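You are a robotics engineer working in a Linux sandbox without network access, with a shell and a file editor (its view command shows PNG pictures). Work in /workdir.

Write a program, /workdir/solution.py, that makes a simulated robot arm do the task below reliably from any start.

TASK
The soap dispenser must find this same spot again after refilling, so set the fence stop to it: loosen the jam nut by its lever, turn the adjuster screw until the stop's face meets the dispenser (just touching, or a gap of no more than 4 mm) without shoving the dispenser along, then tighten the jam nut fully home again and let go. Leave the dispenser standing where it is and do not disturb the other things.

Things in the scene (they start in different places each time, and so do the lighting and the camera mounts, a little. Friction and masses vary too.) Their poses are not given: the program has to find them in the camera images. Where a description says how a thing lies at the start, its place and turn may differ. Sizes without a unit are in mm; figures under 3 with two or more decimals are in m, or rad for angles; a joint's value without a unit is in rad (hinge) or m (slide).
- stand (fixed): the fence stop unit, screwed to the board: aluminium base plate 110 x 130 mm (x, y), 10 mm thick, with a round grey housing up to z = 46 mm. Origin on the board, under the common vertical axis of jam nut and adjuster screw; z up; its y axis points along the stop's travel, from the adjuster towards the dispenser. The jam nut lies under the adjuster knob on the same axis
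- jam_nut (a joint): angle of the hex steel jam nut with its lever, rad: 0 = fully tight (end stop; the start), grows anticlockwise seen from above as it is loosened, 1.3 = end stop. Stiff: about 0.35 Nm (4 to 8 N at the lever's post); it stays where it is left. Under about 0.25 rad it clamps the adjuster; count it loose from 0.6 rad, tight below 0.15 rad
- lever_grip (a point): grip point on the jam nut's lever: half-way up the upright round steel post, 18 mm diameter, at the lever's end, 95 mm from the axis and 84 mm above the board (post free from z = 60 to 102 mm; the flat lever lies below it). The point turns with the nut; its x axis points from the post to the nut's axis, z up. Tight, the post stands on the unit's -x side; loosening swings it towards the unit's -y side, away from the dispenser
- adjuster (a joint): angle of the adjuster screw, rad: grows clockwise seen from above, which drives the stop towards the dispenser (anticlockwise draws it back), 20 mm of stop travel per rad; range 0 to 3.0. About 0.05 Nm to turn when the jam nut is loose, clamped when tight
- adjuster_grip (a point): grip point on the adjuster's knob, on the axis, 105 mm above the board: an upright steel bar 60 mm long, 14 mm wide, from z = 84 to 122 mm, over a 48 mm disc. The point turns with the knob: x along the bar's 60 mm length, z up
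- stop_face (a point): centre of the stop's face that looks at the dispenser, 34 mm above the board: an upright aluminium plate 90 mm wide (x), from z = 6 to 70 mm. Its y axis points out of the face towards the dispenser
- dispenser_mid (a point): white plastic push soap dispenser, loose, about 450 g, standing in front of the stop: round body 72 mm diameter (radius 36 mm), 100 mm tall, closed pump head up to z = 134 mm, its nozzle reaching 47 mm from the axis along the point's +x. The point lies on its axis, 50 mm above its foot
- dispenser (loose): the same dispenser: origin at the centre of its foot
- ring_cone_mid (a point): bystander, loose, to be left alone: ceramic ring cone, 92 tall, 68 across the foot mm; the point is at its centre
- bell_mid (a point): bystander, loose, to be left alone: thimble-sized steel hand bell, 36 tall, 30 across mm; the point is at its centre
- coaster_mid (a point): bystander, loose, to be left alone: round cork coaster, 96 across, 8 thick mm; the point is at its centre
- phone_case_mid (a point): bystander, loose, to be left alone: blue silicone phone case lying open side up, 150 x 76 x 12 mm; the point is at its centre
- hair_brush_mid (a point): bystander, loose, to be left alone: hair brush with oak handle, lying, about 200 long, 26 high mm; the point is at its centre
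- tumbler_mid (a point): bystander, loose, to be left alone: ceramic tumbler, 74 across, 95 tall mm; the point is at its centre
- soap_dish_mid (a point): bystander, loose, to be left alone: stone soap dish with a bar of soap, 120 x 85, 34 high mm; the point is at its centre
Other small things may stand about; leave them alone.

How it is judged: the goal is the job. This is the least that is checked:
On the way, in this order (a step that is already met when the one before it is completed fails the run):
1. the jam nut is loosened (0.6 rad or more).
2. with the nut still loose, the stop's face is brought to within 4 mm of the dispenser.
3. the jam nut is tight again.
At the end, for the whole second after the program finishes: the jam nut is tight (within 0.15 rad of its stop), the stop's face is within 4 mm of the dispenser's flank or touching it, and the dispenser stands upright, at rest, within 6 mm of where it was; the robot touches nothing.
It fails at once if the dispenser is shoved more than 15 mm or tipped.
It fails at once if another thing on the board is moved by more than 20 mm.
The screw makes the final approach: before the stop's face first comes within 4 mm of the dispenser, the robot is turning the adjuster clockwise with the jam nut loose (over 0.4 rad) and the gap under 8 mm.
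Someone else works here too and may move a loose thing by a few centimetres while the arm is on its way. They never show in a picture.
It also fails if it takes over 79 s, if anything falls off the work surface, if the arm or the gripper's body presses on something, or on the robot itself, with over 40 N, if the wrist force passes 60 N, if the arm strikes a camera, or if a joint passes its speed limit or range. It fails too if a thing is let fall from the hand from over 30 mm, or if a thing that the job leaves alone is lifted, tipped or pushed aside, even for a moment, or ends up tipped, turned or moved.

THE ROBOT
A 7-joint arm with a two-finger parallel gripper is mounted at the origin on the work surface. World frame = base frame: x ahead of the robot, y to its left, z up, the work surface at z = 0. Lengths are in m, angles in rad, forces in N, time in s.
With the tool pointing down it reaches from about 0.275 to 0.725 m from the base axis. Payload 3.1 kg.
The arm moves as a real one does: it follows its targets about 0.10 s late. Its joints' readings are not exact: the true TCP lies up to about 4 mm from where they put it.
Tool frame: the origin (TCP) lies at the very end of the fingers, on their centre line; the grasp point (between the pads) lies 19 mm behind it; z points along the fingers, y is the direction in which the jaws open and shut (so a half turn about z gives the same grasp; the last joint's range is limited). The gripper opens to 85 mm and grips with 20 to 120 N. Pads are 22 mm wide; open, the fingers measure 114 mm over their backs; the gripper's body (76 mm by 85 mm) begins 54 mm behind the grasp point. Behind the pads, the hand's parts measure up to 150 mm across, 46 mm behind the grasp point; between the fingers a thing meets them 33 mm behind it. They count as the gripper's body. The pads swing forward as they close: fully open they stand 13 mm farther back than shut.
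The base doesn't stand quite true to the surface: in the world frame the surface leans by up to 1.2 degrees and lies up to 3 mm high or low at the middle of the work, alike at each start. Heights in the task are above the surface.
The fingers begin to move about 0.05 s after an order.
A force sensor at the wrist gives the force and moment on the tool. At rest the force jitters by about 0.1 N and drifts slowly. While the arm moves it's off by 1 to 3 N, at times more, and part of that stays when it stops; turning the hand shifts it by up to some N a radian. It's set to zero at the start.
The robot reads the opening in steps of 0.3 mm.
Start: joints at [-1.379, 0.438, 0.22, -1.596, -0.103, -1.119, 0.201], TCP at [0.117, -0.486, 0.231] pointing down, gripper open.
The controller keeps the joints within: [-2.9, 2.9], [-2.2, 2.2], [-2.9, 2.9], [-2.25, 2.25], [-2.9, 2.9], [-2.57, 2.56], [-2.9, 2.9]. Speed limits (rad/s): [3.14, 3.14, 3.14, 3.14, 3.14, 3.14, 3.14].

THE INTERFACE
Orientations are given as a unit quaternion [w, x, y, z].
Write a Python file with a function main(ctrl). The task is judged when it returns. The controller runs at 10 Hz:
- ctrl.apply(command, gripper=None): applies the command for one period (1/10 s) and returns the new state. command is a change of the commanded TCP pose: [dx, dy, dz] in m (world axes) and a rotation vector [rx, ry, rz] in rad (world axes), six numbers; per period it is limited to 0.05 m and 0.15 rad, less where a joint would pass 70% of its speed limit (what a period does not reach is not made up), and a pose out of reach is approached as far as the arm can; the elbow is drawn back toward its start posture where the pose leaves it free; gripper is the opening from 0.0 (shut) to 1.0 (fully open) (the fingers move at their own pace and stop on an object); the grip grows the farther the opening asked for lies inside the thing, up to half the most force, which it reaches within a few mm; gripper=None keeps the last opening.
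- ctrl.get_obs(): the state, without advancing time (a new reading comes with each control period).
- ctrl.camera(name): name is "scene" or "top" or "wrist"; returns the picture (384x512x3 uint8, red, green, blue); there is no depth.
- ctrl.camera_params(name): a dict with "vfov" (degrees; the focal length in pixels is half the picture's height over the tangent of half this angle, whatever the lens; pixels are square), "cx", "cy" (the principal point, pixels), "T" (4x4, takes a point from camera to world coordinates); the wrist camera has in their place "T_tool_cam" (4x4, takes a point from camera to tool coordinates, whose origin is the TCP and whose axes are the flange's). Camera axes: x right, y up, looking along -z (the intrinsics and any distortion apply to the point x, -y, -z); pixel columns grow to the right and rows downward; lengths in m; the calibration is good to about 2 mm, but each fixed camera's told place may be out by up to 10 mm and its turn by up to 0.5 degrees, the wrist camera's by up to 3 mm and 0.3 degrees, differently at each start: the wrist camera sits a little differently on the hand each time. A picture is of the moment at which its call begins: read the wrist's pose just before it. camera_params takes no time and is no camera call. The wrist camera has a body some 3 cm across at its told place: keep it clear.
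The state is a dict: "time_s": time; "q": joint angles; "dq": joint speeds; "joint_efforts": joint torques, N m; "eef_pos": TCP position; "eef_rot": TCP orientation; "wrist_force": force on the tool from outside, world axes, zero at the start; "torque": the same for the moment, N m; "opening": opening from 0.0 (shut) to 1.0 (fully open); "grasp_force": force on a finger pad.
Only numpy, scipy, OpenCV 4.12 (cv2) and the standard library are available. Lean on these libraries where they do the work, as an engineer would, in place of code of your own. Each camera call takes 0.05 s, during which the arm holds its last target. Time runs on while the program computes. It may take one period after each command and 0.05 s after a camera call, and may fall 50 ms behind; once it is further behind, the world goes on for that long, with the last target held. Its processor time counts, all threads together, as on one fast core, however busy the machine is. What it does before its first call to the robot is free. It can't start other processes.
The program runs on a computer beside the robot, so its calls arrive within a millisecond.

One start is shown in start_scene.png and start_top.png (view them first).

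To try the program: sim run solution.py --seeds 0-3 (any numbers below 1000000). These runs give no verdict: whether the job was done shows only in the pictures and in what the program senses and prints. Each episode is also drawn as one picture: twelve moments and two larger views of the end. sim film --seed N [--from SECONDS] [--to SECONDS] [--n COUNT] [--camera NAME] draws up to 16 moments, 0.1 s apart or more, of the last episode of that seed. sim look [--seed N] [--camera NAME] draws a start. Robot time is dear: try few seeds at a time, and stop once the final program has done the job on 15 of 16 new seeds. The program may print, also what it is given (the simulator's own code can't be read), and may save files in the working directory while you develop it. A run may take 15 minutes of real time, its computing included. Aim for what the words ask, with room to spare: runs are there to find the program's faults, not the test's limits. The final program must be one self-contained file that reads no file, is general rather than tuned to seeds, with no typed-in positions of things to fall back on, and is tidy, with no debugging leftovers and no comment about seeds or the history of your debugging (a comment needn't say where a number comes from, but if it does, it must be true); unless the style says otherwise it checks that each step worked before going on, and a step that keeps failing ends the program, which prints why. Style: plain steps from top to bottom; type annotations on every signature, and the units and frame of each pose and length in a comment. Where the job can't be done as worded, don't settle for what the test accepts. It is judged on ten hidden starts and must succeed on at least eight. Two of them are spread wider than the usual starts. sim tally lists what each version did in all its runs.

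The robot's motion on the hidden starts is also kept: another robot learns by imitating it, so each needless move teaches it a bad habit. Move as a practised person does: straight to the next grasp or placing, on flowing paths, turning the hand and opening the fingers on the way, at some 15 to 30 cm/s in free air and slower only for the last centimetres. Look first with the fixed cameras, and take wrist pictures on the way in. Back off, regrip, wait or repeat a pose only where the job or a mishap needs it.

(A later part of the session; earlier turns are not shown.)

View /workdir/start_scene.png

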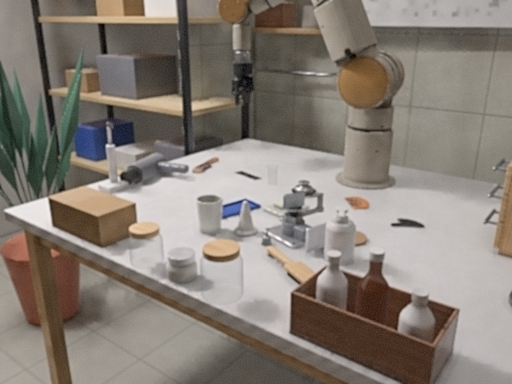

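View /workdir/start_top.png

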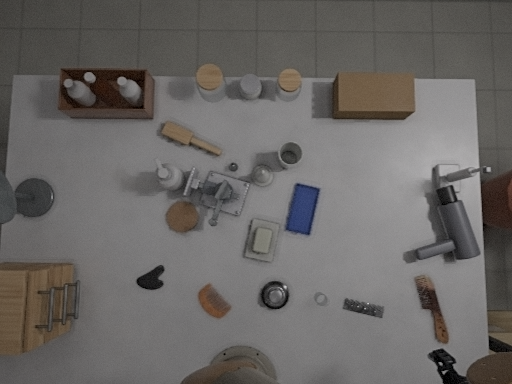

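```bash
cd /workdir; python3 - <<'E'
s=open('vis.py').read()
def rep(a,b):
    global s
    assert a in s,a
    s=s.replace(a,b)
rep('''NUT, BAR = 6, 7  # lever from tight, knob's bar from the unit's x axis (rad, anticlockwise)
FACE = 8  # y of the stop's face, unit frame (m)
SOAP_X, SOAP_Y = 9, 10 ''','''NUT = 6  # the lever, anticlockwise from tight (rad)
SCREW = 7  # the knob's bar, clockwise from the unit's x axis (rad)
SOAP_X, SOAP_Y = 8, 9 ''')
rep('slice(11, 17)','slice(10, 16)');rep('slice(17, 23)','slice(16, 22)');rep('STATE_SIZE = 23','STATE_SIZE = 22')
rep("of clockwise turn\n","of clockwise turn\nFACE_HOME = 0.105  # m, y of the stop's face in the unit frame with the screw at 0\n")
rep('''    for part, angle in ((LEVER, NUT), (KNOB, BAR)):
        poses[:, part, :3, :3] = Rotation.from_rotvec(states[:, [angle]] * (0, 0, 1)).as_matrix()
    poses[:, STOP, 1, 3] = states[:, FACE]
''','''    poses[:, LEVER, :3, :3] = Rotation.from_rotvec(states[:, [NUT]] * (0, 0, 1)).as_matrix()
    poses[:, KNOB, :3, :3] = Rotation.from_rotvec(states[:, [SCREW]] * (0, 0, -1)).as_matrix()
    poses[:, STOP, 1, 3] = FACE_HOME + LEAD * states[:, SCREW]
''')
rep('(-15, -28, 20), (15, -6, 50)','(-15, -28, 22), (15, -6, 46)')
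rep('(36, 36), (2, 88)','(36, 36), (3, 88)');rep('(36, 27)','(36, 29.5)');rep('(16, 16), (100, 112)','(17, 17), (100, 113)');rep('(13, 13), (124','(14, 14), (126')
rep('0.005, 0.2, 0.01, 0.01, 0.01]','0.005, 0.2, 0.01, 0.01]')
rep('SOAP_RADIUS - self.state[FACE]','SOAP_RADIUS - FACE_HOME - LEAD * self.state[SCREW]')
rep('states[:, [FACE, SOAP_Y]] = 1.0  # not found yet: kept where they hide nothing','states[:, SOAP_Y] = 1.0  # not found yet: kept where it hides nothing')
rep('''eyes)
    return Edges''','''eyes)
    sight = eyes[owners] - rows[:, :3]
    seen_length = np.linalg.norm(np.cross(sight, rows[:, 3:]), axis=1) / np.linalg.norm(sight, axis=1)
    shown &= np.diff(np.cumsum(seen_length).round(), prepend=0) > 0  # thin out foreshortened edges
    return Edges''')
s=s[:s.index('def find_things')]+'''def find_things(top: View) -> Scene:
    """Locate the unit, its screw and the dispenser in the top camera's picture."""
    nearby = {X: steps(0.006, 0.003), Y: steps(0.006, 0.003), YAW: steps(0.05, 0.05)}
    state, _ = max((search(guess, [top], (STAND, LEVER), nearby)
                    for guess in unit_candidates(top, 8)), key=lambda item: item[1])
    scene = Scene(state)
    scene.refine(top, (STAND, LEVER))
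    scene.state, _ = search(scene.state, [top], (KNOB, STOP), {SCREW: np.arange(0, 3, 0.04)})
    find_dispenser(scene, top)
    scene.refine(top, (*UNIT, SOAP))
    return scene


def find_dispenser(scene: Scene, view: View) -> None:
    state = scene.state.copy()
    state[[SOAP_X, SOAP_Y]] = 0, FACE_HOME + SOAP_RADIUS + 0.04
    for reach, step in ((0.048, 0.003), (0.004, 0.001)):
        state, _ = search(state, [view], (SOAP,), {SOAP_X: steps(reach, step), SOAP_Y: steps(reach, step)})
    for index in (SOAP_X, SOAP_Y):
        scene.reset(index, state[index], 0.005)
'''
open('vis.py','w').write(s)
E
cat > mot.py <<'E'


# ---------------------------------------------------------------- moving the arm

PERIOD = 0.1  # s
MAX_OPENING = 0.085  # m
READY_OPENING = 0.044  # m between the pads when coming to a grip and leaving it
TURN_RATE = 1.3  # rad/s, the hand's fastest turn
POST_HEIGHT = 0.070  # m above the board: fingertips when gripping the post
KNOB_HEIGHT = 0.094  # m above the board: fingertips when gripping the bar
LOOSE = 0.8  # rad, how far the nut is loosened
GAP_AIM = 0.0017  # m


class Arm:
    """Moves the downward-pointing hand. A "place" is (x, y, z, yaw) of the TCP: m, rad, unit frame."""

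    def __init__(self, ctrl: Any, scene: Scene) -> None:
        self.ctrl, self.scene = ctrl, scene
        self.obs = ctrl.apply(np.zeros(6))
        self.target = tool_pose(self.obs)  # as commanded; tool to world
        self.frame = scene.state[:6].copy()  # the unit's pose, following its estimate smoothly
        self.place = self.measured_place()  # as commanded
        self.rest_force = np.zeros(3)  # the sensor's reading with the hand free; world axes

    def measured_place(self) -> Array:
        pose = np.linalg.inv(unit_poses(self.frame[None])[0]) @ tool_pose(self.obs)
        return np.append(pose[:3, 3], np.arctan2(pose[1, 0], pose[0, 0]))

    def force(self) -> Array:
        """Force on the hand (N, unit frame)."""
        return unit_poses(self.frame[None])[0, :3, :3].T @ (self.obs["wrist_force"] - self.rest_force)

    def look(self) -> View:
        pose = tool_pose(self.ctrl.get_obs())
        return make_view(self.ctrl.camera("wrist"), self.ctrl.camera_params("wrist"), pose)

    def step(self, place: Array, opening: Optional[float] = None) -> None:
        """Command a place, and an opening in m, for one period."""
        self.frame += 0.35 * (self.scene.state[:6] - self.frame)
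        upright = transform(place[None, :3], place[None, [3]] * (0, 0, 1))
        target = (unit_poses(self.frame[None]) @ upright)[0] @ np.diag([1, -1, -1, 1])
        turn = Rotation.from_matrix(target[:3, :3] @ self.target[:3, :3].T).as_rotvec()
        command = np.concatenate([target[:3, 3] - self.target[:3, 3], turn])
        self.obs = self.ctrl.apply(command, None if opening is None else opening / MAX_OPENING)
        self.target, self.place = target, place

    def give_way(self) -> Array:
        force = self.force()
        return np.append(np.clip(0.00004 * (force - force.clip(-2, 2)), -0.001, 0.001), 0)

    def travel(self, corners: Sequence[Sequence[float]], speed: float, looks: Sequence[float] = ()) -> Iterator[View]:
        corners = np.vstack([self.place, corners])
        degree = min(3, len(corners) - 1)
        knots = np.pad(np.linspace(0, 1, len(corners) - degree + 1), degree, mode="edge")
        path = BSpline(knots, corners, degree)(np.linspace(0, 1, 200))
        change = np.diff(path, axis=0, prepend=path[:1])
        along = np.cumsum(np.maximum(np.linalg.norm(change[:, :3], axis=1), abs(change[:, 3]) * speed / TURN_RATE))
        pending = list(looks)
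        for distance in ramp(along[-1], speed, 0.6, 0.3):
            self.step(np.array([np.interp(distance, along, column) for column in path.T]), READY_OPENING)
            if np.linalg.norm(self.force()) > 25:
                raise StepFailed("the hand ran into something")
            if pending and distance >= pending[0] * along[-1]:
                pending.pop(0)
                yield self.look()

    def grip(self, width: float) -> None:
        self.rest_force = self.obs["wrist_force"]
        for _ in range(15):
            before = self.obs["opening"]
            self.step(self.place + self.give_way(), width - 0.006)
            if self.obs["grasp_force"] > 10 and abs(self.obs["opening"] - before) < 0.01:
                break
        if self.obs["grasp_force"] < 10 or abs(self.obs["opening"] * MAX_OPENING - width) > 0.004:
            raise StepFailed("grip")

    def release(self) -> None:
        for _ in range(10):
            self.step(self.place, READY_OPENING)
            if self.obs["opening"] * MAX_OPENING > POST_WIDTH + 0.006:
                return
        raise StepFailed("the fingers do not open")

    def grip_yaw(self, ideal: float, sweep: float, slack: float) -> float:
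        yaws = (ideal + np.pi * np.arange(-2, 3)[:, None] + np.linspace(-slack, slack, 11)).ravel()
        last_joint = self.obs["q"][6] - (yaws - self.place[3])
        here, there = self.obs["eef_pos"], self.frame
        last_joint += np.arctan2(there[1], there[0]) - np.arctan2(here[1], here[0])
        excess = (np.maximum(abs(last_joint), abs(last_joint - sweep)) - 2.7).clip(min=0)
        return float(yaws[np.argmin(100 * excess + abs(yaws - self.place[3]))])


def tool_pose(obs: dict[str, Any]) -> Array:
    """Tool to world (4x4, m)."""
    turn = Rotation.from_quat(obs["eef_rot"], scalar_first=True).as_rotvec()
    return transform(np.array([obs["eef_pos"]]), turn[None])[0]


def ramp(length: float, speed: float, speed_up: float, slow_down: float) -> Array:
    """Distance covered after each period on a trapezoidal speed profile (m or rad, per s, per s^2)."""
    along = length * (1 - np.cos(np.linspace(0, np.pi, 100))) / 2
    speeds = np.sqrt(2 * np.minimum(speed_up * along, slow_down * (length - along))).clip(1e-6, speed)
    times = np.append(0, np.cumsum(2 * np.diff(along) / (speeds[1:] + speeds[:-1])))
    return np.interp(np.linspace(0, times[-1], int(times[-1] / PERIOD) + 2)[1:], times, along)


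def over_post(nut: float, height: float, yaw: float) -> Array:
    """The place (m, rad, unit frame) on the axis of the lever's post at a nut angle."""
    return np.array([-LEVER_RADIUS * np.cos(nut), -LEVER_RADIUS * np.sin(nut), height, yaw])


def swing(arm: Arm, angle: float) -> float:
    place = np.append(Rotation.from_rotvec([0, 0, angle]).apply(arm.place[:3]), arm.place[3] + angle)
    tangent = np.array([-place[1], place[0], 0, 0]) / np.hypot(*place[:2])
    relief = arm.give_way()
    arm.step(place + relief - (relief @ tangent) * tangent)
    return float(-np.sign(angle) * arm.force() @ tangent[:3])


def main(ctrl: Any) -> None:
    scene = find_things(make_view(ctrl.camera("top"), ctrl.camera_params("top"), np.eye(4)))
    arm = Arm(ctrl, scene)
    yaw = arm.grip_yaw(0, LOOSE, 0)
    for i, view in enumerate(arm.travel([over_post(0, 0.24, yaw), over_post(0, 0.17, yaw), over_post(0, POST_HEIGHT, yaw)], 0.28, (0.7, 0.8, 0.9))):
        if i == 0:
            scene.state[SHOT] = 0
            scene.state, _ = search(scene.state, [view], UNIT, {X: steps(0.03, 0.003), Y: steps(0.03, 0.003)})
        scene.refine(view, UNIT)
    arm.grip(POST_WIDTH)
    for a in np.diff(ramp(LOOSE, 1.0, 2.5, 2.5), prepend=0):
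        swing(arm, a)
    arm.release()
    scene.reset(NUT, LOOSE, 0.1)
    turn = (scene.gap() - GAP_AIM) / LEAD
    yaw = np.pi - scene.state[SCREW]
    if arm.obs["q"][6] - (yaw - arm.place[3]) + 0.12 < -2.7:
        yaw -= np.pi
    for i, view in enumerate(arm.travel([arm.place + (0, 0, 0.07, 0), (-0.01, 0.04, 0.25, yaw), (0, 0, 0.16, yaw), (0, 0, KNOB_HEIGHT, yaw)], 0.22, (0.55, 0.66, 0.77))):
        if i == 0:
            scene.state, _ = search(scene.state, [view], (LEVER,), {NUT: steps(0.2, 0.01)})
        scene.refine(view, (*UNIT, SOAP))
    arm.grip(BAR_WIDTH)
    turn = (scene.gap() - 0.003) / LEAD
    print("gap", scene.gap())
    for a in [*np.diff(ramp(turn, 1.0, 2.5, 1.5), prepend=0), *[0.015] * 18]:
        arm.step(arm.place + arm.give_way() - (0, 0, 0, a))
    arm.release()
    scene.reset(SCREW, scene.state[SCREW] + turn + .27, 0.1)
    nut = scene.state[NUT]
    yaw = arm.grip_yaw(nut, -nut, 0.5)
    for view in arm.travel([arm.place + (0, 0, 0.06, 0), arm.place + (0, 0, 0.1, 0), over_post(nut, 0.17, yaw), over_post(nut, 0.12, yaw), over_post(nut, POST_HEIGHT, yaw)], 0.22, (0.3,)):
        scene.refine(view, UNIT)
    arm.grip(POST_WIDTH)
    for a in np.diff(ramp(nut - 0.03, 1.0, 2.5, 1.5), prepend=0):
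        swing(arm, -a)
    for _ in range(12):
        if swing(arm, -0.008) > 16:
            break
    arm.release()
    scene.reset(NUT, 0, 0.1)
    for view in arm.travel([arm.place + (0, 0, 0.09, 0)], 0.22, (0.99,)):
        scene.refine(view, UNIT)
E
cat > rec.py <<'E'


import pickle as _p, time as _t
_main=main
class _Rec:
    def __init__(s,c): s.c=c;s.log=[];s.pics=[];s.fits=[];s.out=[]
    def apply(s,cmd,gripper=None):
        o=s.c.apply(cmd,gripper);s.log.append((np.array(cmd),gripper,o));return o
    def get_obs(s): return s.c.get_obs()
    def camera_params(s,n): return s.c.camera_params(n)
    def camera(s,n):
        o=s.c.get_obs();im=s.c.camera(n);s.pics.append((n,o,im,s.c.camera_params(n)));return im
def main(ctrl):
    r=_Rec(ctrl);old=Scene.refine
    def ref(self,view,parts):
        x=old(self,view,parts);r.fits.append((len(r.pics)-1,self.state.copy()));return x
    Scene.refine=ref
    try: _main(r)
    finally:
        Scene.refine=old
        tag=int(abs(r.pics[0][3]['T'][0,3])*1e7)%100000;print('tag',tag,'t',ctrl.get_obs()['time_s'])
        r.camera('scene')
        _p.dump((r.log,r.pics,r.fits),open(f'd/tmp{tag}.pkl','wb'))
E
cat > go.sh <<'E'
#!/bin/bash
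# usage: go.sh seeds prefix
cat vis.py mot.py > solution.py; cat solution.py rec.py > dev.py
sim run dev.py --seeds $1 > last.txt; cat last.txt | grep -v drawn
awk -v p=$2 '/^seed [0-9]+:/{s=$2;sub(":","",s)} /^ +tag/{system("mv d/tmp"$2".pkl d/"p s".pkl")}' last.txt
E
cat > lg.py <<'E'
import sys
from tools import *
log,pics,fits=pickle.load(open(f'd/{sys.argv[1]}.pkl','rb'))
U=np.linalg.inv(unit_poses(fits[-1][1][None])[0]);P=log[0][2]['eef_pos'].copy()
for c,g,o in log:
    P+=c[:3];T=U@tp(o)
    print('%.2f'%o['time_s'],T[:3,3]*1e3,'%.3f'%np.arctan2(T[1,0],T[0,0]),'err',U[:3,:3]@(o['eef_pos']-P)*1e3,'F',U[:3,:3]@o['wrist_force'],'Mz %.3f op %.1f gf %.0f q7 %.2f'%(o['torque'][2],o['opening']*85,o['grasp_force'],o['q'][6]))
L=[]
for i,st in fits:
    n,o,im,p=pics[i];v=make_view(im,p,tp(o));s=Scene(st);print(i,'%.2f'%o['time_s'],st*1e3,'gap %.1f'%(s.gap()*1e3),[round(s.support(v,[p]),2) for p in range(5)])
    if n=='wrist':L.append(draw(st,v,1.25))
mont(L,3)
E
chmod +x go.sh; ./go.sh 3 a; python3 lg.py a3
```

View /workdir/m.png

```text
seed 3: ran (19.28 s, 0.28 s of it while the program computed)
  peaks (forces smoothed over 0.04 s; joint_speed as a share of its limit): {'wrist_N': 29.62, 'joint_speed': 0.36}
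  printed:
    gap 0.019510111118619496
    tag 16467 t 17.9333
1 run
0.43 [-474.9 -478.4  216.1] -1.394 err [0. 0. 0.] F [-0.4 -0.  -0.1] Mz -0.007 op 85.1 gf 0 q7 0.20
0.53 [-474.8 -479.3  216.3] -1.394 err [-1.7 -3.1  0.1] F [ 0.1 -1.  -0.4] Mz -0.007 op 79.5 gf 0 q7 0.20
0.63 [-474.1 -477.9  217.7] -1.387 err [-6.5 -8.5  1.2] F [-1.  -0.7  0.7] Mz -0.000 op 66.0 gf 0 q7 0.20
0.73 [-468.3 -469.8  218.5] -1.365 err [ -9.8 -11.6   1.4] F [-0.8 -0.2 -0.4] Mz -0.003 op 51.5 gf 0 q7 0.19
0.83 [-458.3 -459.   219.3] -1.331 err [-12.6 -16.7   1.4] F [-0.4  0.5 -1.1] Mz -0.002 op 44.1 gf 0 q7 0.18
0.93 [-446.3 -442.8  220.2] -1.285 err [-16.8 -20.5   1.3] F [-1.1 -0.9 -0. ] Mz -0.001 op 44.1 gf 0 q7 0.17
1.03 [-429.9 -422.8  221.3] -1.225 err [-17.7 -21.9   1.7] F [-0.7  0.5 -1.3] Mz -0.006 op 44.1 gf 0 q7 0.16
1.13 [-412.3 -401.4  222.5] -1.162 err [-17.4 -22.    2.1] F [-0.2  0.5 -0.7] Mz 0.003 op 44.1 gf 0 q7 0.15
1.23 [-394.9 -380.1  223.4] -1.098 err [-17.2 -22.1   2.5] F [-0.7  0.5  0.3] Mz -0.005 op 44.1 gf 0 q7 0.15
1.33 [-377.6 -358.9  224. ] -1.034 err [-17.2 -22.3   2.7] F [-0.3 -0.5  0.2] Mz -0.004 op 44.1 gf 0 q7 0.15
1.43 [-360.2 -337.6  224.5] -0.968 err [-17.2 -22.4   3. ] F [0.3 0.2 0.6] Mz -0.003 op 44.1 gf 0 q7 0.15
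1.53 [-342.9 -316.4  224.7] -0.904 err [-17.2 -22.6   3.2] F [-0.7 -1.1 -0.4] Mz -0.005 op 44.1 gf 0 q7 0.15
1.63 [-325.6 -295.1  224.7] -0.841 err [-17.1 -22.8   3.5] F [-1.  -0.7  0.1] Mz 0.001 op 44.1 gf 0 q7 0.16
1.73 [-308.2 -273.9  224.5] -0.777 err [-17.1 -22.9   3.8] F [ 1.  -0.9  0.7] Mz -0.009 op 44.1 gf 0 q7 0.17
1.83 [-290.8 -252.4  223.9] -0.714 err [-16.9 -22.8   4. ] F [-0.6 -1.6  0.1] Mz -0.009 op 44.1 gf 0 q7 0.18
1.93 [-273.2 -230.4  222.9] -0.652 err [-16.6 -22.2   4.3] F [-0.1 -1.4 -0.2] Mz -0.010 op 44.1 gf 0 q7 0.20
2.03 [-255.8 -208.5  221.5] -0.590 err [-16.5 -21.7   4.6] F [-1.5  0.4 -0.1] Mz -0.015 op 44.1 gf 0 q7 0.22
2.13 [-238.2 -187.8  221.5] -0.526 err [-16.1 -22.4   6.8] F [-1.  -0.6  0.5] Mz -0.010 op 44.1 gf 0 q7 0.23
2.23 [-221.  -166.7  220.1] -0.463 err [-16.1 -22.6   8.3] F [ 0.2 -0.7  0.6] Mz 0.005 op 44.1 gf 0 q7 0.25
2.33 [-206.3 -145.   215.8] -0.399 err [-18.5 -22.1   7.9] F [ 0.   0.7 -0.4] Mz -0.012 op 44.1 gf 0 q7 0.27
2.43 [-189.9 -124.   211.6] -0.336 err [-19.1 -22.2   8.6] F [-0.5 -0.6  1.3] Mz 0.002 op 44.1 gf 0 q7 0.28
2.58 [-170.9 -100.8  205.8] -0.270 err [-16.7 -23.9   9.3] F [-1.9 -3.5 -0.4] Mz 0.000 op 44.1 gf 0 q7 0.30
2.68 [-156.   -80.2  199.8] -0.217 err [-18.1 -26.1  12.3] F [-0.2 -0.3 -0.5] Mz -0.003 op 44.1 gf 0 q7 0.33
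2.78 [-139.   -56.7  190.6] -0.155 err [-16.3 -23.   15.5] F [-0.4 -0.5  0.1] Mz 0.000 op 44.1 gf 0 q7 0.35
2.93 [-123.   -34.6  176. ] -0.096 err [-12.4 -16.5  16.8] F [-1.9 -2.2  1.3] Mz -0.009 op 44.1 gf 0 q7 0.38
3.03 [-110.8  -20.4  161.9] -0.056 err [ -8.1 -12.5  20.7] F [-0.1  0.5 -0.1] Mz -0.010 op 44.1 gf 0 q7 0.40
3.13 [-103.5   -9.8  143.3] -0.027 err [-4.9 -7.2 20. ] F [-0.7  1.1 -0.8] Mz -0.018 op 44.1 gf 0 q7 0.41
3.28 [-98.5  -4.8 123.9] -0.013 err [-1.5 -4.4 16.5] F [-0.6 -0.9  0.8] Mz -0.002 op 44.1 gf 0 q7 0.43
3.38 [-94.   -3.3 111.5] -0.008 err [ 2.3 -3.6 17.2] F [-0.7 -0.3 -0.5] Mz 0.009 op 44.1 gf 0 q7 0.44
3.48 [-94.2  -2.5  98. ] -0.005 err [ 1.9 -3.2 13.9] F [-0.4  0.5 -0.6] Mz -0.008 op 44.1 gf 0 q7 0.45
3.58 [-94.4  -2.3  87.3] -0.004 err [ 1.6 -3.  10.5] F [-0.9  0.3 -0.5] Mz -0.004 op 44.1 gf 0 q7 0.46
3.68 [-95.6  -2.3  79.2] -0.003 err [ 0.5 -3.   6.8] F [ 0.1 -0.1 -0.3] Mz -0.011 op 44.1 gf 0 q7 0.46
3.78 [-97.4  -2.5  74.1] -0.003 err [-1.4 -3.3  3.2] F [-0.2 -0.1 -0.2] Mz -0.004 op 44.1 gf 0 q7 0.46
3.88 [-97.8  -3.2  72.4] 0.002 err [-1.8 -4.   1.6] F [-0.3 -0.  -0.7] Mz -0.002 op 38.2 gf 0 q7 0.45
3.98 [-96.4  -2.7  72.8] 0.000 err [-0.4 -3.4  2. ] F [-0.3 -0.1 -0.1] Mz 0.008 op 23.4 gf 0 q7 0.44
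4.08 [-96.3  -2.4  73.1] -0.000 err [-0.2 -3.2  2.3] F [-3.2  1.1  6.9] Mz 0.088 op 16.3 gf 61 q7 0.43
4.18 [-96.2  -2.4  73.1] -0.000 err [-0.2 -3.2  2.1] F [-3.8  1.   8. ] Mz 0.090 op 16.3 gf 61 q7 0.42
4.28 [-96.2  -2.4  73.1] 0.003 err [-0.1 -2.   1.9] F [-3.1  1.7  4.2] Mz 0.004 op 16.3 gf 60 q7 0.41
4.38 [-96.2  -3.2  73.2] 0.021 err [-0.1  0.8  1.8] F [-2.8  0.5  1.2] Mz -0.192 op 16.3 gf 60 q7 0.39
4.48 [-96.1  -5.2  73.2] 0.061 err [-0.5  4.7  1.8] F [-1.6 -0.3 -1.2] Mz -0.501 op 16.3 gf 60 q7 0.35
4.58 [-95.5 -11.7  73. ] 0.122 err [-1.2  6.4  1.6] F [-5.  -0.8  8.1] Mz -0.427 op 16.3 gf 61 q7 0.27
4.68 [-94.1 -20.3  72.7] 0.209 err [-2.   7.1  1.1] F [-8.7 -1.9 16.9] Mz -0.378 op 16.3 gf 62 q7 0.18
4.78 [-91.8 -29.3  72.6] 0.306 err [-2.8  7.1  0.3] F [-4.5 -2.4 14.8] Mz -0.400 op 16.3 gf 62 q7 0.07
4.88 [-88.7 -37.7  72.7] 0.405 err [-3.7  7.4 -0.2] F [-0.1 -0.5 -3.7] Mz -0.518 op 16.3 gf 60 q7 -0.03
4.98 [-84.9 -45.5  72.8] 0.503 err [-5.   7.8  0. ] F [  2.8  -0.5 -27.6] Mz -0.646 op 16.3 gf 59 q7 -0.14
5.08 [-80.2 -53.6  72.6] 0.600 err [-5.2  6.3  0.8] F [  2.5  -1.8 -21.8] Mz -0.617 op 16.3 gf 60 q7 -0.24
5.18 [-75.  -60.7  72.3] 0.682 err [-4.   3.6  1.2] F [ 0.1 -1.6 -9. ] Mz -0.489 op 16.3 gf 61 q7 -0.33
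5.28 [-70.9 -65.6  72.1] 0.742 err [-2.4  1.4  1.3] F [-0.8 -1.7 -2.1] Mz -0.391 op 16.3 gf 62 q7 -0.40
5.38 [-68.5 -68.1  72. ] 0.778 err [-0.8 -0.3  1.2] F [-2.  -3.5  0.6] Mz -0.418 op 16.3 gf 63 q7 -0.44
5.48 [-66.5 -69.2  72.1] 0.800 err [ 1.2 -1.4  1.3] F [-0.1  0.4 -0.6] Mz -0.001 op 22.2 gf 0 q7 -0.46
5.58 [-66.1 -71.5  72.7] 0.798 err [ 1.5 -3.7  1.9] F [-0.1 -0.3 -0.3] Mz 0.006 op 36.9 gf 0 q7 -0.48
5.68 [-67.3 -71.6  73.1] 0.798 err [ 0.4 -3.8 -0.7] F [-0.5 -0.2 -0.4] Mz -0.011 op 44.1 gf 0 q7 -0.48
5.78 [-69.1 -70.3  74.3] 0.802 err [-1.6 -3.  -8.3] F [-0.1 -0.3 -1.4] Mz -0.007 op 44.1 gf 0 q7 -0.50
5.88 [-70.4 -70.3  82.5] 0.813 err [ -3.8  -5.  -14.4] F [-1.2  1.1 -1.3] Mz -0.013 op 44.1 gf 0 q7 -0.52
5.98 [-69.  -68.2  98.4] 0.857 err [ -5.   -7.9 -17.9] F [-1.4 -0.5 -0.9] Mz -0.003 op 44.1 gf 0 q7 -0.58
6.08 [-64.9 -60.8 118.1] 0.948 err [ -4.8  -7.9 -17. ] F [-0.7 -0.8 -1.1] Mz -0.011 op 44.1 gf 0 q7 -0.66
6.18 [-60.2 -53.3 136.8] 1.068 err [ -4.2  -7.9 -12.6] F [ 0.1 -1.3  0.5] Mz 0.017 op 44.1 gf 0 q7 -0.77
6.28 [-56.  -45.8 151.3] 1.195 err [-4.2 -7.8 -9.8] F [-0.6  0.4  0.2] Mz 0.009 op 44.1 gf 0 q7 -0.88
6.38 [-52.2 -38.6 162.5] 1.323 err [-4.6 -7.7 -8.4] F [-0.3  0.1 -0.5] Mz -0.002 op 44.1 gf 0 q7 -1.00
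6.48 [-48.1 -31.4 172.1] 1.451 err [-4.8 -7.6 -7.3] F [-0.5 -0.5  0.3] Mz -0.003 op 44.1 gf 0 q7 -1.11
6.58 [-44.1 -24.  180.2] 1.579 err [-5.1 -7.1 -6.3] F [-0.7  0.   0.3] Mz -0.012 op 44.1 gf 0 q7 -1.22
6.68 [-40.2 -16.5 187. ] 1.706 err [-5.6 -6.2 -5.4] F [-0.7  0.6 -0.3] Mz 0.008 op 44.1 gf 0 q7 -1.34
6.78 [-36.3  -9.3 192.7] 1.833 err [-6.2 -5.1 -4.5] F [ 0.4  0.  -0.9] Mz 0.005 op 44.1 gf 0 q7 -1.45
6.93 [-30.7  -2.8 199.2] 1.975 err [-5.5 -4.4 -1.2] F [-0.4 -0.4 -0.8] Mz -0.004 op 44.1 gf 0 q7 -1.57
7.03 [-26.1   0.7 203.6] 2.091 err [-6.  -5.8  2.2] F [-0.2 -1.   0. ] Mz 0.012 op 44.1 gf 0 q7 -1.67
7.13 [-20.2   5.3 204.7] 2.217 err [-5.4 -4.6  6.1] F [ 0.6 -0.2 -1.1] Mz 0.011 op 44.1 gf 0 q7 -1.78
7.28 [-14.4   8.5 200.3] 2.358 err [-6.  -1.7 13.5] F [-0.3 -0.8  1.2] Mz -0.002 op 44.1 gf 0 q7 -1.91
7.38 [ -9.8   7.5 188.8] 2.460 err [-5.9  0.4 22.9] F [-1.1 -0.2  0.2] Mz 0.015 op 44.1 gf 0 q7 -2.00
7.53 [ -3.2   3.3 166.6] 2.528 err [-1.3 -0.8 19.5] F [ 0.2 -1.4  0.7] Mz -0.001 op 44.1 gf 0 q7 -2.06
7.63 [ -0.4   0.7 150.4] 2.549 err [ 0.4 -1.4 19.4] F [ 0.2  0.4 -0.9] Mz 0.006 op 44.1 gf 0 q7 -2.08
7.73 [ -0.5  -1.8 133.7] 2.557 err [-0.2 -2.8 15.9] F [-0.2 -0.9 -0.4] Mz 0.011 op 44.1 gf 0 q7 -2.08
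7.83 [  0.3  -2.7 120.4] 2.562 err [ 0.4 -3.1 12.8] F [ 0.  -1.2 -0.4] Mz 0.005 op 44.1 gf 0 q7 -2.09
7.93 [  0.3  -2.8 109.7] 2.565 err [ 0.2 -2.9  9.4] F [-0.7 -0.1 -0. ] Mz 0.005 op 44.1 gf 0 q7 -2.09
8.03 [ -0.3  -2.8 102. ] 2.567 err [-0.4 -2.9  6.1] F [-0.4 -0.6 -0.5] Mz 0.010 op 44.1 gf 0 q7 -2.09
8.13 [-1.5 -3.5 97.1] 2.570 err [-1.6 -3.6  2.7] F [-0.7 -0.7 -0.6] Mz 0.014 op 44.1 gf 0 q7 -2.10
8.23 [-1.5 -3.7 95.6] 2.571 err [-1.6 -3.7  1.3] F [-0.5 -0.2 -0.7] Mz -0.006 op 38.2 gf 0 q7 -2.11
8.33 [-0.2 -3.3 96.3] 2.569 err [-0.3 -3.3  2. ] F [ 0.1 -0.5 -0.3] Mz 0.016 op 23.4 gf 0 q7 -2.11
8.43 [ 1.3 -1.5 96.8] 2.570 err [ 1.2 -1.5  2.4] F [ 2.2  0.  -3.7] Mz 0.205 op 12.7 gf 61 q7 -2.12
8.53 [ 1.3 -1.6 96.8] 2.569 err [ 1.2 -1.6  2.4] F [2.4 3.1 0.5] Mz 0.003 op 12.7 gf 61 q7 -2.13
8.63 [ 1.3 -1.6 96.7] 2.566 err [ 1.2 -1.7  2.4] F [1.1 5.4 5.3] Mz 0.056 op 12.7 gf 62 q7 -2.13
8.73 [ 1.3 -1.7 96.7] 2.552 err [ 1.1 -1.9  2.2] F [1.2 5.3 4.7] Mz 0.071 op 12.7 gf 62 q7 -2.13
8.83 [ 1.3 -1.7 96.7] 2.513 err [ 1.1 -2.1  2.1] F [1.6 4.8 3.4] Mz 0.079 op 12.7 gf 62 q7 -2.10
8.93 [ 1.2 -1.8 96.7] 2.452 err [ 1.  -2.3  2. ] F [3.  3.6 1.7] Mz 0.065 op 12.7 gf 62 q7 -2.06
9.03 [ 1.1 -1.8 96.7] 2.369 err [ 0.9 -2.5  2. ] F [3.4 3.9 0.5] Mz 0.077 op 12.7 gf 62 q7 -1.99
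9.13 [ 1.  -1.9 96.7] 2.275 err [ 0.7 -2.7  2. ] F [2.9 2.5 0.5] Mz 0.093 op 12.7 gf 62 q7 -1.92
9.23 [ 0.9 -2.  96.7] 2.178 err [ 0.5 -2.8  2. ] F [2.6 2.1 1.5] Mz 0.082 op 12.7 gf 62 q7 -1.84
9.33 [ 0.8 -2.1 96.7] 2.083 err [ 0.3 -2.9  2. ] F [1.8 0.9 2.3] Mz 0.087 op 12.7 gf 62 q7 -1.76
9.43 [ 0.7 -2.1 96.6] 1.994 err [ 0.2 -2.9  1.9] F [1.4 1.3 2.8] Mz 0.066 op 12.7 gf 62 q7 -1.69
9.53 [ 0.5 -2.1 96.6] 1.918 err [ 0.1 -3.   1.8] F [1.7 0.8 3.2] Mz 0.068 op 12.7 gf 62 q7 -1.63
9.63 [ 0.5 -2.1 96.6] 1.856 err [-0.  -3.   1.8] F [1.7 0.8 2.5] Mz 0.070 op 12.7 gf 62 q7 -1.58
9.73 [ 0.4 -2.2 96.6] 1.809 err [-0.1 -3.   1.7] F [2.1 0.1 2.1] Mz 0.078 op 12.7 gf 62 q7 -1.54
9.83 [ 0.3 -2.2 96.6] 1.774 err [-0.2 -3.   1.7] F [1.8 0.1 1.9] Mz 0.071 op 12.7 gf 62 q7 -1.51
9.93 [ 0.3 -2.2 96.6] 1.753 err [-0.2 -3.   1.7] F [ 1.2 -0.1  2.3] Mz 0.063 op 12.7 gf 62 q7 -1.49
10.03 [ 0.3 -2.2 96.6] 1.740 err [-0.2 -3.   1.6] F [1.3 0.9 1.6] Mz 0.071 op 12.7 gf 62 q7 -1.48
10.13 [ 0.3 -2.2 96.6] 1.725 err [-0.3 -3.   1.6] F [0.8 0.7 1.6] Mz 0.055 op 12.7 gf 62 q7 -1.47
10.23 [ 0.3 -2.2 96.6] 1.710 err [-0.3 -3.   1.6] F [0.8 0.3 1.1] Mz 0.064 op 12.7 gf 62 q7 -1.46
10.33 [ 0.3 -2.2 96.6] 1.695 err [-0.3 -3.   1.6] F [0.5 0.6 1. ] Mz 0.044 op 12.7 gf 62 q7 -1.44
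10.43 [ 0.2 -2.2 96.6] 1.680 err [-0.3 -3.   1.6] F [-0.3  0.9  0.7] Mz 0.051 op 12.7 gf 62 q7 -1.43
10.53 [ 0.2 -2.2 96.6] 1.665 err [-0.3 -3.   1.6] F [-0.2  0.8  1. ] Mz 0.053 op 12.7 gf 62 q7 -1.42
10.63 [ 0.2 -2.2 96.6] 1.649 err [-0.3 -3.   1.6] F [-0.8  0.9  0.6] Mz 0.054 op 12.7 gf 62 q7 -1.41
10.73 [ 0.2 -2.2 96.6] 1.634 err [-0.3 -3.   1.6] F [-0.6  0.7  0.3] Mz 0.064 op 12.7 gf 62 q7 -1.39
10.83 [ 0.2 -2.2 96.6] 1.620 err [-0.3 -3.   1.6] F [-1.5  1.1  0.8] Mz 0.075 op 12.7 gf 62 q7 -1.38
10.93 [ 0.2 -2.2 96.6] 1.604 err [-0.4 -3.   1.6] F [-1.7  0.7  0.9] Mz 0.082 op 12.7 gf 62 q7 -1.37
11.03 [ 0.2 -2.2 96.6] 1.589 err [-0.4 -3.   1.6] F [-2.3  0.8  0.6] Mz 0.073 op 12.7 gf 62 q7 -1.35
11.13 [ 0.2 -2.2 96.6] 1.574 err [-0.4 -3.   1.6] F [-2.3  0.9  0.4] Mz 0.071 op 12.7 gf 62 q7 -1.34
11.23 [ 0.2 -2.2 96.6] 1.559 err [-0.4 -3.   1.6] F [-3.2  0.6  0.8] Mz 0.061 op 12.7 gf 62 q7 -1.33
11.33 [ 0.1 -2.2 96.6] 1.544 err [-0.4 -3.   1.6] F [-3.5  1.   0.6] Mz 0.062 op 12.7 gf 62 q7 -1.31
11.43 [ 0.1 -2.2 96.6] 1.529 err [-0.4 -3.   1.6] F [-3.9  1.1  0.7] Mz 0.065 op 12.7 gf 62 q7 -1.30
11.53 [ 0.1 -2.2 96.6] 1.514 err [-0.3 -3.   1.6] F [-4.5  1.2  0.6] Mz 0.061 op 12.7 gf 62 q7 -1.29
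11.63 [ 0.1 -2.2 96.6] 1.499 err [-0.3 -3.   1.6] F [-4.5  1.   0.6] Mz 0.050 op 12.7 gf 62 q7 -1.27
11.73 [ 0.1 -2.1 96.6] 1.484 err [-0.2 -3.   1.6] F [-4.5  1.1 -0.1] Mz 0.048 op 12.7 gf 61 q7 -1.26
11.83 [ 1.8 -2.2 97. ] 1.473 err [ 1.5 -3.   1.9] F [-0.1 -0.4 -0.6] Mz -0.004 op 18.9 gf 0 q7 -1.25
11.93 [ 2.5 -2.2 97.2] 1.470 err [ 2.2 -3.1  2.2] F [ 0.3 -0.2 -0.4] Mz 0.008 op 33.6 gf 0 q7 -1.25
12.03 [ 2.6 -2.2 97.4] 1.470 err [ 2.3 -3.1 -0.4] F [-0.1 -0.3 -0.2] Mz 0.009 op 43.8 gf 0 q7 -1.25
12.13 [-0.1 -1.8 97.4] 1.471 err [-0.4 -2.6 -8.5] F [ 0.1 -0.3 -1.3] Mz -0.003 op 44.1 gf 0 q7 -1.25
12.23 [ -1.7  -0.  105.6] 1.475 err [ -1.9  -0.9 -13.8] F [-0.9 -0.2 -1. ] Mz -0.006 op 44.1 gf 0 q7 -1.25
12.33 [  0.   -0.9 122.3] 1.474 err [  0.1  -1.4 -16.1] F [-0.2 -0.8 -0.4] Mz 0.002 op 44.1 gf 0 q7 -1.25
12.43 [  0.2  -1.6 142.1] 1.472 err [  1.5  -0.9 -17.2] F [-0.4  0.2 -1.1] Mz 0.008 op 44.1 gf 0 q7 -1.25
12.53 [ -1.   -3.1 162.8] 1.466 err [  6.3   3.6 -15.1] F [ 0.2 -0.2  0.4] Mz 0.006 op 44.1 gf 0 q7 -1.25
12.68 [ -4.6  -9.  183.4] 1.449 err [16.5 12.   0.7] F [3.2 1.9 0.9] Mz 0.016 op 44.1 gf 0 q7 -1.25
12.78 [-20.2 -22.2 184.7] 1.416 err [15.2 13.6  6. ] F [-0.2 -0.2  0.7] Mz 0.007 op 44.1 gf 0 q7 -1.25
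12.88 [-35.3 -39.1 180.7] 1.377 err [13.3 10.2 10.9] F [ 0.1 -0.4  0. ] Mz 0.002 op 44.1 gf 0 q7 -1.25
12.98 [-47.9 -52.4 171.5] 1.343 err [11.2  7.6 16.2] F [-0.2 -0.2  0.8] Mz 0.014 op 44.1 gf 0 q7 -1.25
13.08 [-56.9 -63.  159.2] 1.316 err [ 7.3  2.3 22.7] F [-1.7 -1.3  0.8] Mz 0.001 op 44.1 gf 0 q7 -1.25
13.18 [-61.4 -68.1 142.1] 1.302 err [ 4.5 -1.  23. ] F [-1.1 -0.6 -0.9] Mz -0.007 op 44.1 gf 0 q7 -1.25
13.28 [-63.5 -68.3 123.9] 1.296 err [ 2.9 -0.7 19.8] F [-1.  -1.3 -0.3] Mz 0.004 op 44.1 gf 0 q7 -1.24
13.38 [-64.  -68.1 108.7] 1.293 err [ 2.5 -0.3 16.8] F [-0.4 -0.8  0.2] Mz 0.007 op 44.1 gf 0 q7 -1.24
13.48 [-63.9 -68.7  96.6] 1.293 err [ 2.6 -0.9 14.2] F [ 0.2 -0.3 -0.3] Mz -0.004 op 44.1 gf 0 q7 -1.24
13.58 [-64.7 -69.6  86.1] 1.293 err [ 1.9 -1.8 10.5] F [-0.9 -0.4 -1.8] Mz 0.011 op 44.1 gf 0 q7 -1.23
13.68 [-65.7 -70.   78.3] 1.293 err [ 0.9 -2.2  6.8] F [-0.4 -0.4 -0.6] Mz 0.013 op 44.1 gf 0 q7 -1.23
13.78 [-66.  -70.1  73.9] 1.293 err [ 0.6 -2.3  3.8] F [-0.7 -0.7 -0.1] Mz -0.006 op 44.1 gf 0 q7 -1.23
13.88 [-66.1 -70.2  72.6] 1.293 err [ 0.5 -2.5  2.4] F [-0.4 -0.1 -0.5] Mz 0.007 op 38.2 gf 0 q7 -1.23
13.98 [-66.1 -71.1  72.5] 1.292 err [ 0.5 -3.3  2.4] F [-0.7 -0.2 -0.2] Mz 0.004 op 23.4 gf 0 q7 -1.23
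14.08 [-67.  -71.6  72.5] 1.292 err [-0.4 -3.8  2.4] F [-2.7  2.  13.1] Mz 0.076 op 16.3 gf 60 q7 -1.23
14.18 [-66.9 -71.6  72.5] 1.292 err [-0.3 -3.9  2. ] F [-3.9  3.8 12.4] Mz 0.119 op 16.3 gf 60 q7 -1.23
14.28 [-66.9 -71.7  72.5] 1.289 err [ 0.6 -4.8  1.6] F [-2.2  4.  11.2] Mz 0.185 op 16.3 gf 60 q7 -1.22
14.38 [-66.9 -71.7  72.5] 1.274 err [ 2.9 -7.4  1.1] F [ 0.4  5.8 15.3] Mz 0.485 op 16.3 gf 61 q7 -1.21
14.48 [-68.6 -70.2  72.4] 1.236 err [  4.9 -10.4   0.6] F [ 1.3  5.6 20.3] Mz 0.759 op 16.3 gf 62 q7 -1.17
14.58 [-72.9 -65.7  72.5] 1.170 err [  5.5 -12.6  -0.1] F [ 1.1  4.9 21.2] Mz 0.822 op 16.3 gf 62 q7 -1.11
14.68 [-78.4 -58.8  72.8] 1.083 err [  4.8 -13.8  -0.6] F [ 0.4  4.1 13.8] Mz 0.712 op 16.3 gf 61 q7 -1.03
14.78 [-83.9 -50.5  73. ] 0.986 err [  3.4 -14.1  -0.9] F [0.4 3.  7.5] Mz 0.646 op 16.3 gf 60 q7 -0.94
14.88 [-88.4 -41.6  73.3] 0.887 err [  1.9 -13.8  -0.8] F [-0.5  2.5 -4.2] Mz 0.578 op 16.3 gf 59 q7 -0.84
14.98 [-92.  -32.5  73.7] 0.794 err [  0.3 -12.2  -0.3] F [  0.9   1.9 -23.4] Mz 0.455 op 16.3 gf 59 q7 -0.75
15.08 [-94.3 -24.8  73.9] 0.714 err [ -0.8 -10.7   0.7] F [ -0.5   0.5 -25.6] Mz 0.453 op 16.3 gf 59 q7 -0.67
15.18 [-95.6 -19.4  73.8] 0.650 err [ -1.5 -10.2   1.6] F [-1.8  1.3 -9.1] Mz 0.579 op 16.3 gf 61 q7 -0.60
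15.28 [-96.4 -15.2  73.7] 0.600 err [-2.1 -9.5  1.8] F [-4.1  1.   3.3] Mz 0.675 op 16.3 gf 63 q7 -0.55
15.38 [-96.8 -12.   73.7] 0.565 err [-2.3 -8.4  1.7] F [-4.   1.4  7. ] Mz 0.710 op 16.3 gf 64 q7 -0.51
15.48 [-97.  -10.   73.7] 0.544 err [-2.5 -7.2  1.6] F [-5.7  1.6  7.3] Mz 0.737 op 16.3 gf 64 q7 -0.49
15.58 [-97.1  -9.8  73.7] 0.531 err [-2.4 -7.7  1.3] F [-6.4  3.8  8.4] Mz 0.941 op 16.3 gf 64 q7 -0.47
15.68 [-97.2  -9.2  73.6] 0.520 err [-2.3 -7.9  1. ] F [-5.7  3.9 15.9] Mz 1.030 op 16.3 gf 65 q7 -0.46
15.78 [-97.3  -8.7  73.5] 0.513 err [-2.3 -8.1  0.3] F [-6.3  3.9 25.6] Mz 1.046 op 16.3 gf 66 q7 -0.45
15.88 [-97.3  -7.8  73.6] 0.505 err [-2.2 -8.  -0.5] F [-5.3  3.5 18.3] Mz 1.019 op 16.3 gf 65 q7 -0.44
15.98 [-97.4  -6.6  73.8] 0.497 err [-2.2 -7.6 -1. ] F [-2.4  2.6  6.6] Mz 0.954 op 16.3 gf 64 q7 -0.42
16.08 [-97.4  -5.6  73.9] 0.487 err [-2.2 -7.3 -1.1] F [-1.2  3.1 -1.4] Mz 0.936 op 16.3 gf 63 q7 -0.41
16.18 [-97.4  -4.2  74. ] 0.477 err [-2.2 -6.6 -1. ] F [  0.    1.6 -11.6] Mz 0.848 op 16.3 gf 61 q7 -0.39
16.28 [-97.4  -2.6  74.2] 0.469 err [-2.2 -5.9 -0.4] F [  1.4  -3.3 -24.4] Mz 0.752 op 16.3 gf 60 q7 -0.38
16.38 [-97.4  -2.5  74.3] 0.463 err [-2.2 -6.5  0.6] F [  1.5  -8.4 -30.4] Mz 0.861 op 16.3 gf 59 q7 -0.37
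16.48 [-97.4  -2.5  74.2] 0.456 err [-2.3 -7.2  1.5] F [ -0.6  -9.6 -21.5] Mz 0.972 op 16.3 gf 61 q7 -0.36
16.58 [-97.4  -2.5  74.1] 0.448 err [-2.4 -8.   2.1] F [ -3.4 -10.6 -12.4] Mz 1.091 op 16.3 gf 62 q7 -0.35
16.68 [-97.4  -2.4  74. ] 0.440 err [-2.4 -8.7  2.4] F [ -4.7 -12.1  -4.8] Mz 1.035 op 16.3 gf 63 q7 -0.33
16.78 [-95.2  -0.5  73.8] 0.425 err [-0.2 -6.8  2.3] F [ 0.4 -0.2 -0.9] Mz 0.002 op 22.2 gf 0 q7 -0.32
16.88 [-93.6   2.9  73.9] 0.429 err [ 1.4 -3.4  2.3] F [-0.1  0.1 -0.5] Mz 0.010 op 36.9 gf 0 q7 -0.31
16.98 [-94.    4.4  74.1] 0.434 err [ 1.  -1.8 -0.2] F [-0.6  0.1 -0.7] Mz 0.006 op 44.1 gf 0 q7 -0.31
17.08 [-93.2   5.5  77.1] 0.436 err [ 1.8 -0.8 -5.2] F [ 0.7  0.7 -0.6] Mz 0.007 op 44.1 gf 0 q7 -0.31
17.18 [-96.4   4.5  85.2] 0.435 err [ -1.5  -1.7 -10.7] F [ 0.3  0.6 -1.4] Mz -0.003 op 44.1 gf 0 q7 -0.31
17.28 [-97.9   3.6  98.8] 0.434 err [ -2.9  -2.6 -14.1] F [-0.1 -0.6 -2.1] Mz -0.006 op 44.1 gf 0 q7 -0.30
17.38 [-96.6   3.6 116.1] 0.434 err [ -1.7  -2.7 -11.7] F [-0.2 -0.8 -0.3] Mz -0.011 op 44.1 gf 0 q7 -0.30
17.48 [-96.1   3.6 131.2] 0.434 err [-1.2 -2.7 -8.7] F [-0.  -0.2 -0.5] Mz 0.015 op 44.1 gf 0 q7 -0.30
17.58 [-96.2   3.6 143.1] 0.434 err [-1.2 -2.7 -6.3] F [-0.6 -0.  -0.1] Mz -0.003 op 44.1 gf 0 q7 -0.29
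17.68 [-95.8   3.5 152.2] 0.434 err [-0.8 -2.7 -3.9] F [ 0.1 -0.1  0.5] Mz 0.001 op 44.1 gf 0 q7 -0.29
17.78 [-95.2   3.4 158.4] 0.433 err [-0.3 -2.8 -1.7] F [-0.2  0.3 -0.1] Mz 0.006 op 44.1 gf 0 q7 -0.29
17.88 [-95.1   3.3 161.9] 0.433 err [-0.2 -3.   0.4] F [-0.4 -0.1 -0.4] Mz 0.000 op 44.1 gf 0 q7 -0.29
0 0.00 [ 560.7    7.4    1.8   -6.6   -9.2   47.2   -0.2    0.     0.  1000.     0.     0.     0.     0.     0.     0.    -0.2    0.2    4.     1.7   -0.9    0.1] gap 859.0 [0.45, 0.34, 0.18, 0.21, 0.0]
0 0.00 [561.9   8.    3.1 -16.4  -5.7  54.8  -0.7 544.6 -12.1 171.3   0.    0.    0.    0.    0.    0.   -0.6   1.3   2.8   0.2  -1.4   2. ] gap 19.4 [0.45, 0.32, 0.43, 0.47, 0.31]
1 2.43 [561.9  17.5   3.  -24.6 -10.1  51.5   2.2 539.5 -12.2 171.2  -0.3  -0.2  -0.    2.1  -1.9  -2.1  -0.1  -0.1  -0.    1.2  -1.   -1.2] gap 19.4 [0.62, 0.58, 0.47, 0.0, 0.0]
2 2.78 [562.1  17.6   2.1 -25.4  -8.7  56.2  -0.5 566.7 -11.8 171.6  -0.2  -0.   -0.2   1.5  -2.3   0.2  -0.1   0.5  -0.4  -0.3  -2.2   3.6] gap 19.3 [0.54, 0.57, 0.41, 0.67, 0.08]
3 3.13 [561.9  17.3   1.8 -27.3  -9.5  59.   -2.1 572.9 -11.5 171.7  -0.3   0.1  -0.2   1.1  -2.9   0.6  -0.3  -0.   -0.4  -0.2  -4.4   3. ] gap 19.2 [0.57, 0.65, 0.52, 0.71, 0.16]
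4 6.78 [562.3  17.    1.2 -30.3  -7.1  59.4 798.2 575.8 -10.8 171.9   0.4  -0.8  -0.7   2.8   0.3   0.8   0.2   0.2  -1.    0.5   1.8  -0.9] gap 19.4 [0.61, 0.58, 0.48, 0.57, 0.59]
5 7.13 [562.5  16.7   1.  -29.1  -4.3  58.9 795.3 575.6 -11.  171.8  -0.1  -1.7  -1.2   5.4  -0.7   0.9  -0.2  -0.5  -1.8   2.9  -0.5  -0.6] gap 19.3 [0.56, 0.54, 0.56, 0.7, 0.62]
6 7.38 [562.7  16.6   0.7 -28.2  -3.1  58.7 793.7 573.5 -11.  172.   -0.5  -2.1  -1.5   6.5  -1.6   0.9  -0.4  -0.3  -1.7   2.4  -1.7  -0.9] gap 19.5 [0.56, 0.59, 0.53, 0.71, 0.66]
7 12.53 [ 562.5   16.5    0.4  -27.9   -1.8   59.4  792.2 1667.7  -11.   172.    -0.4   -2.1   -1.6    7.    -1.2    1.9    0.4    0.1   -1.8    2.2    1.9    6.8] gap -2.3 [0.57, 0.38, 0.58, 0.69, 0.01]
8 17.88 [ 562.5   16.6    0.3  -27.7   -2.1   59.8    9.2 1668.7  -11.   172.    -0.3   -2.2   -1.7    7.3   -0.9    1.8   -0.1   -0.1   -0.9    1.     1.     0.9] gap -2.3 [0.58, 0.61, 0.52, 0.42, 0.31]
```

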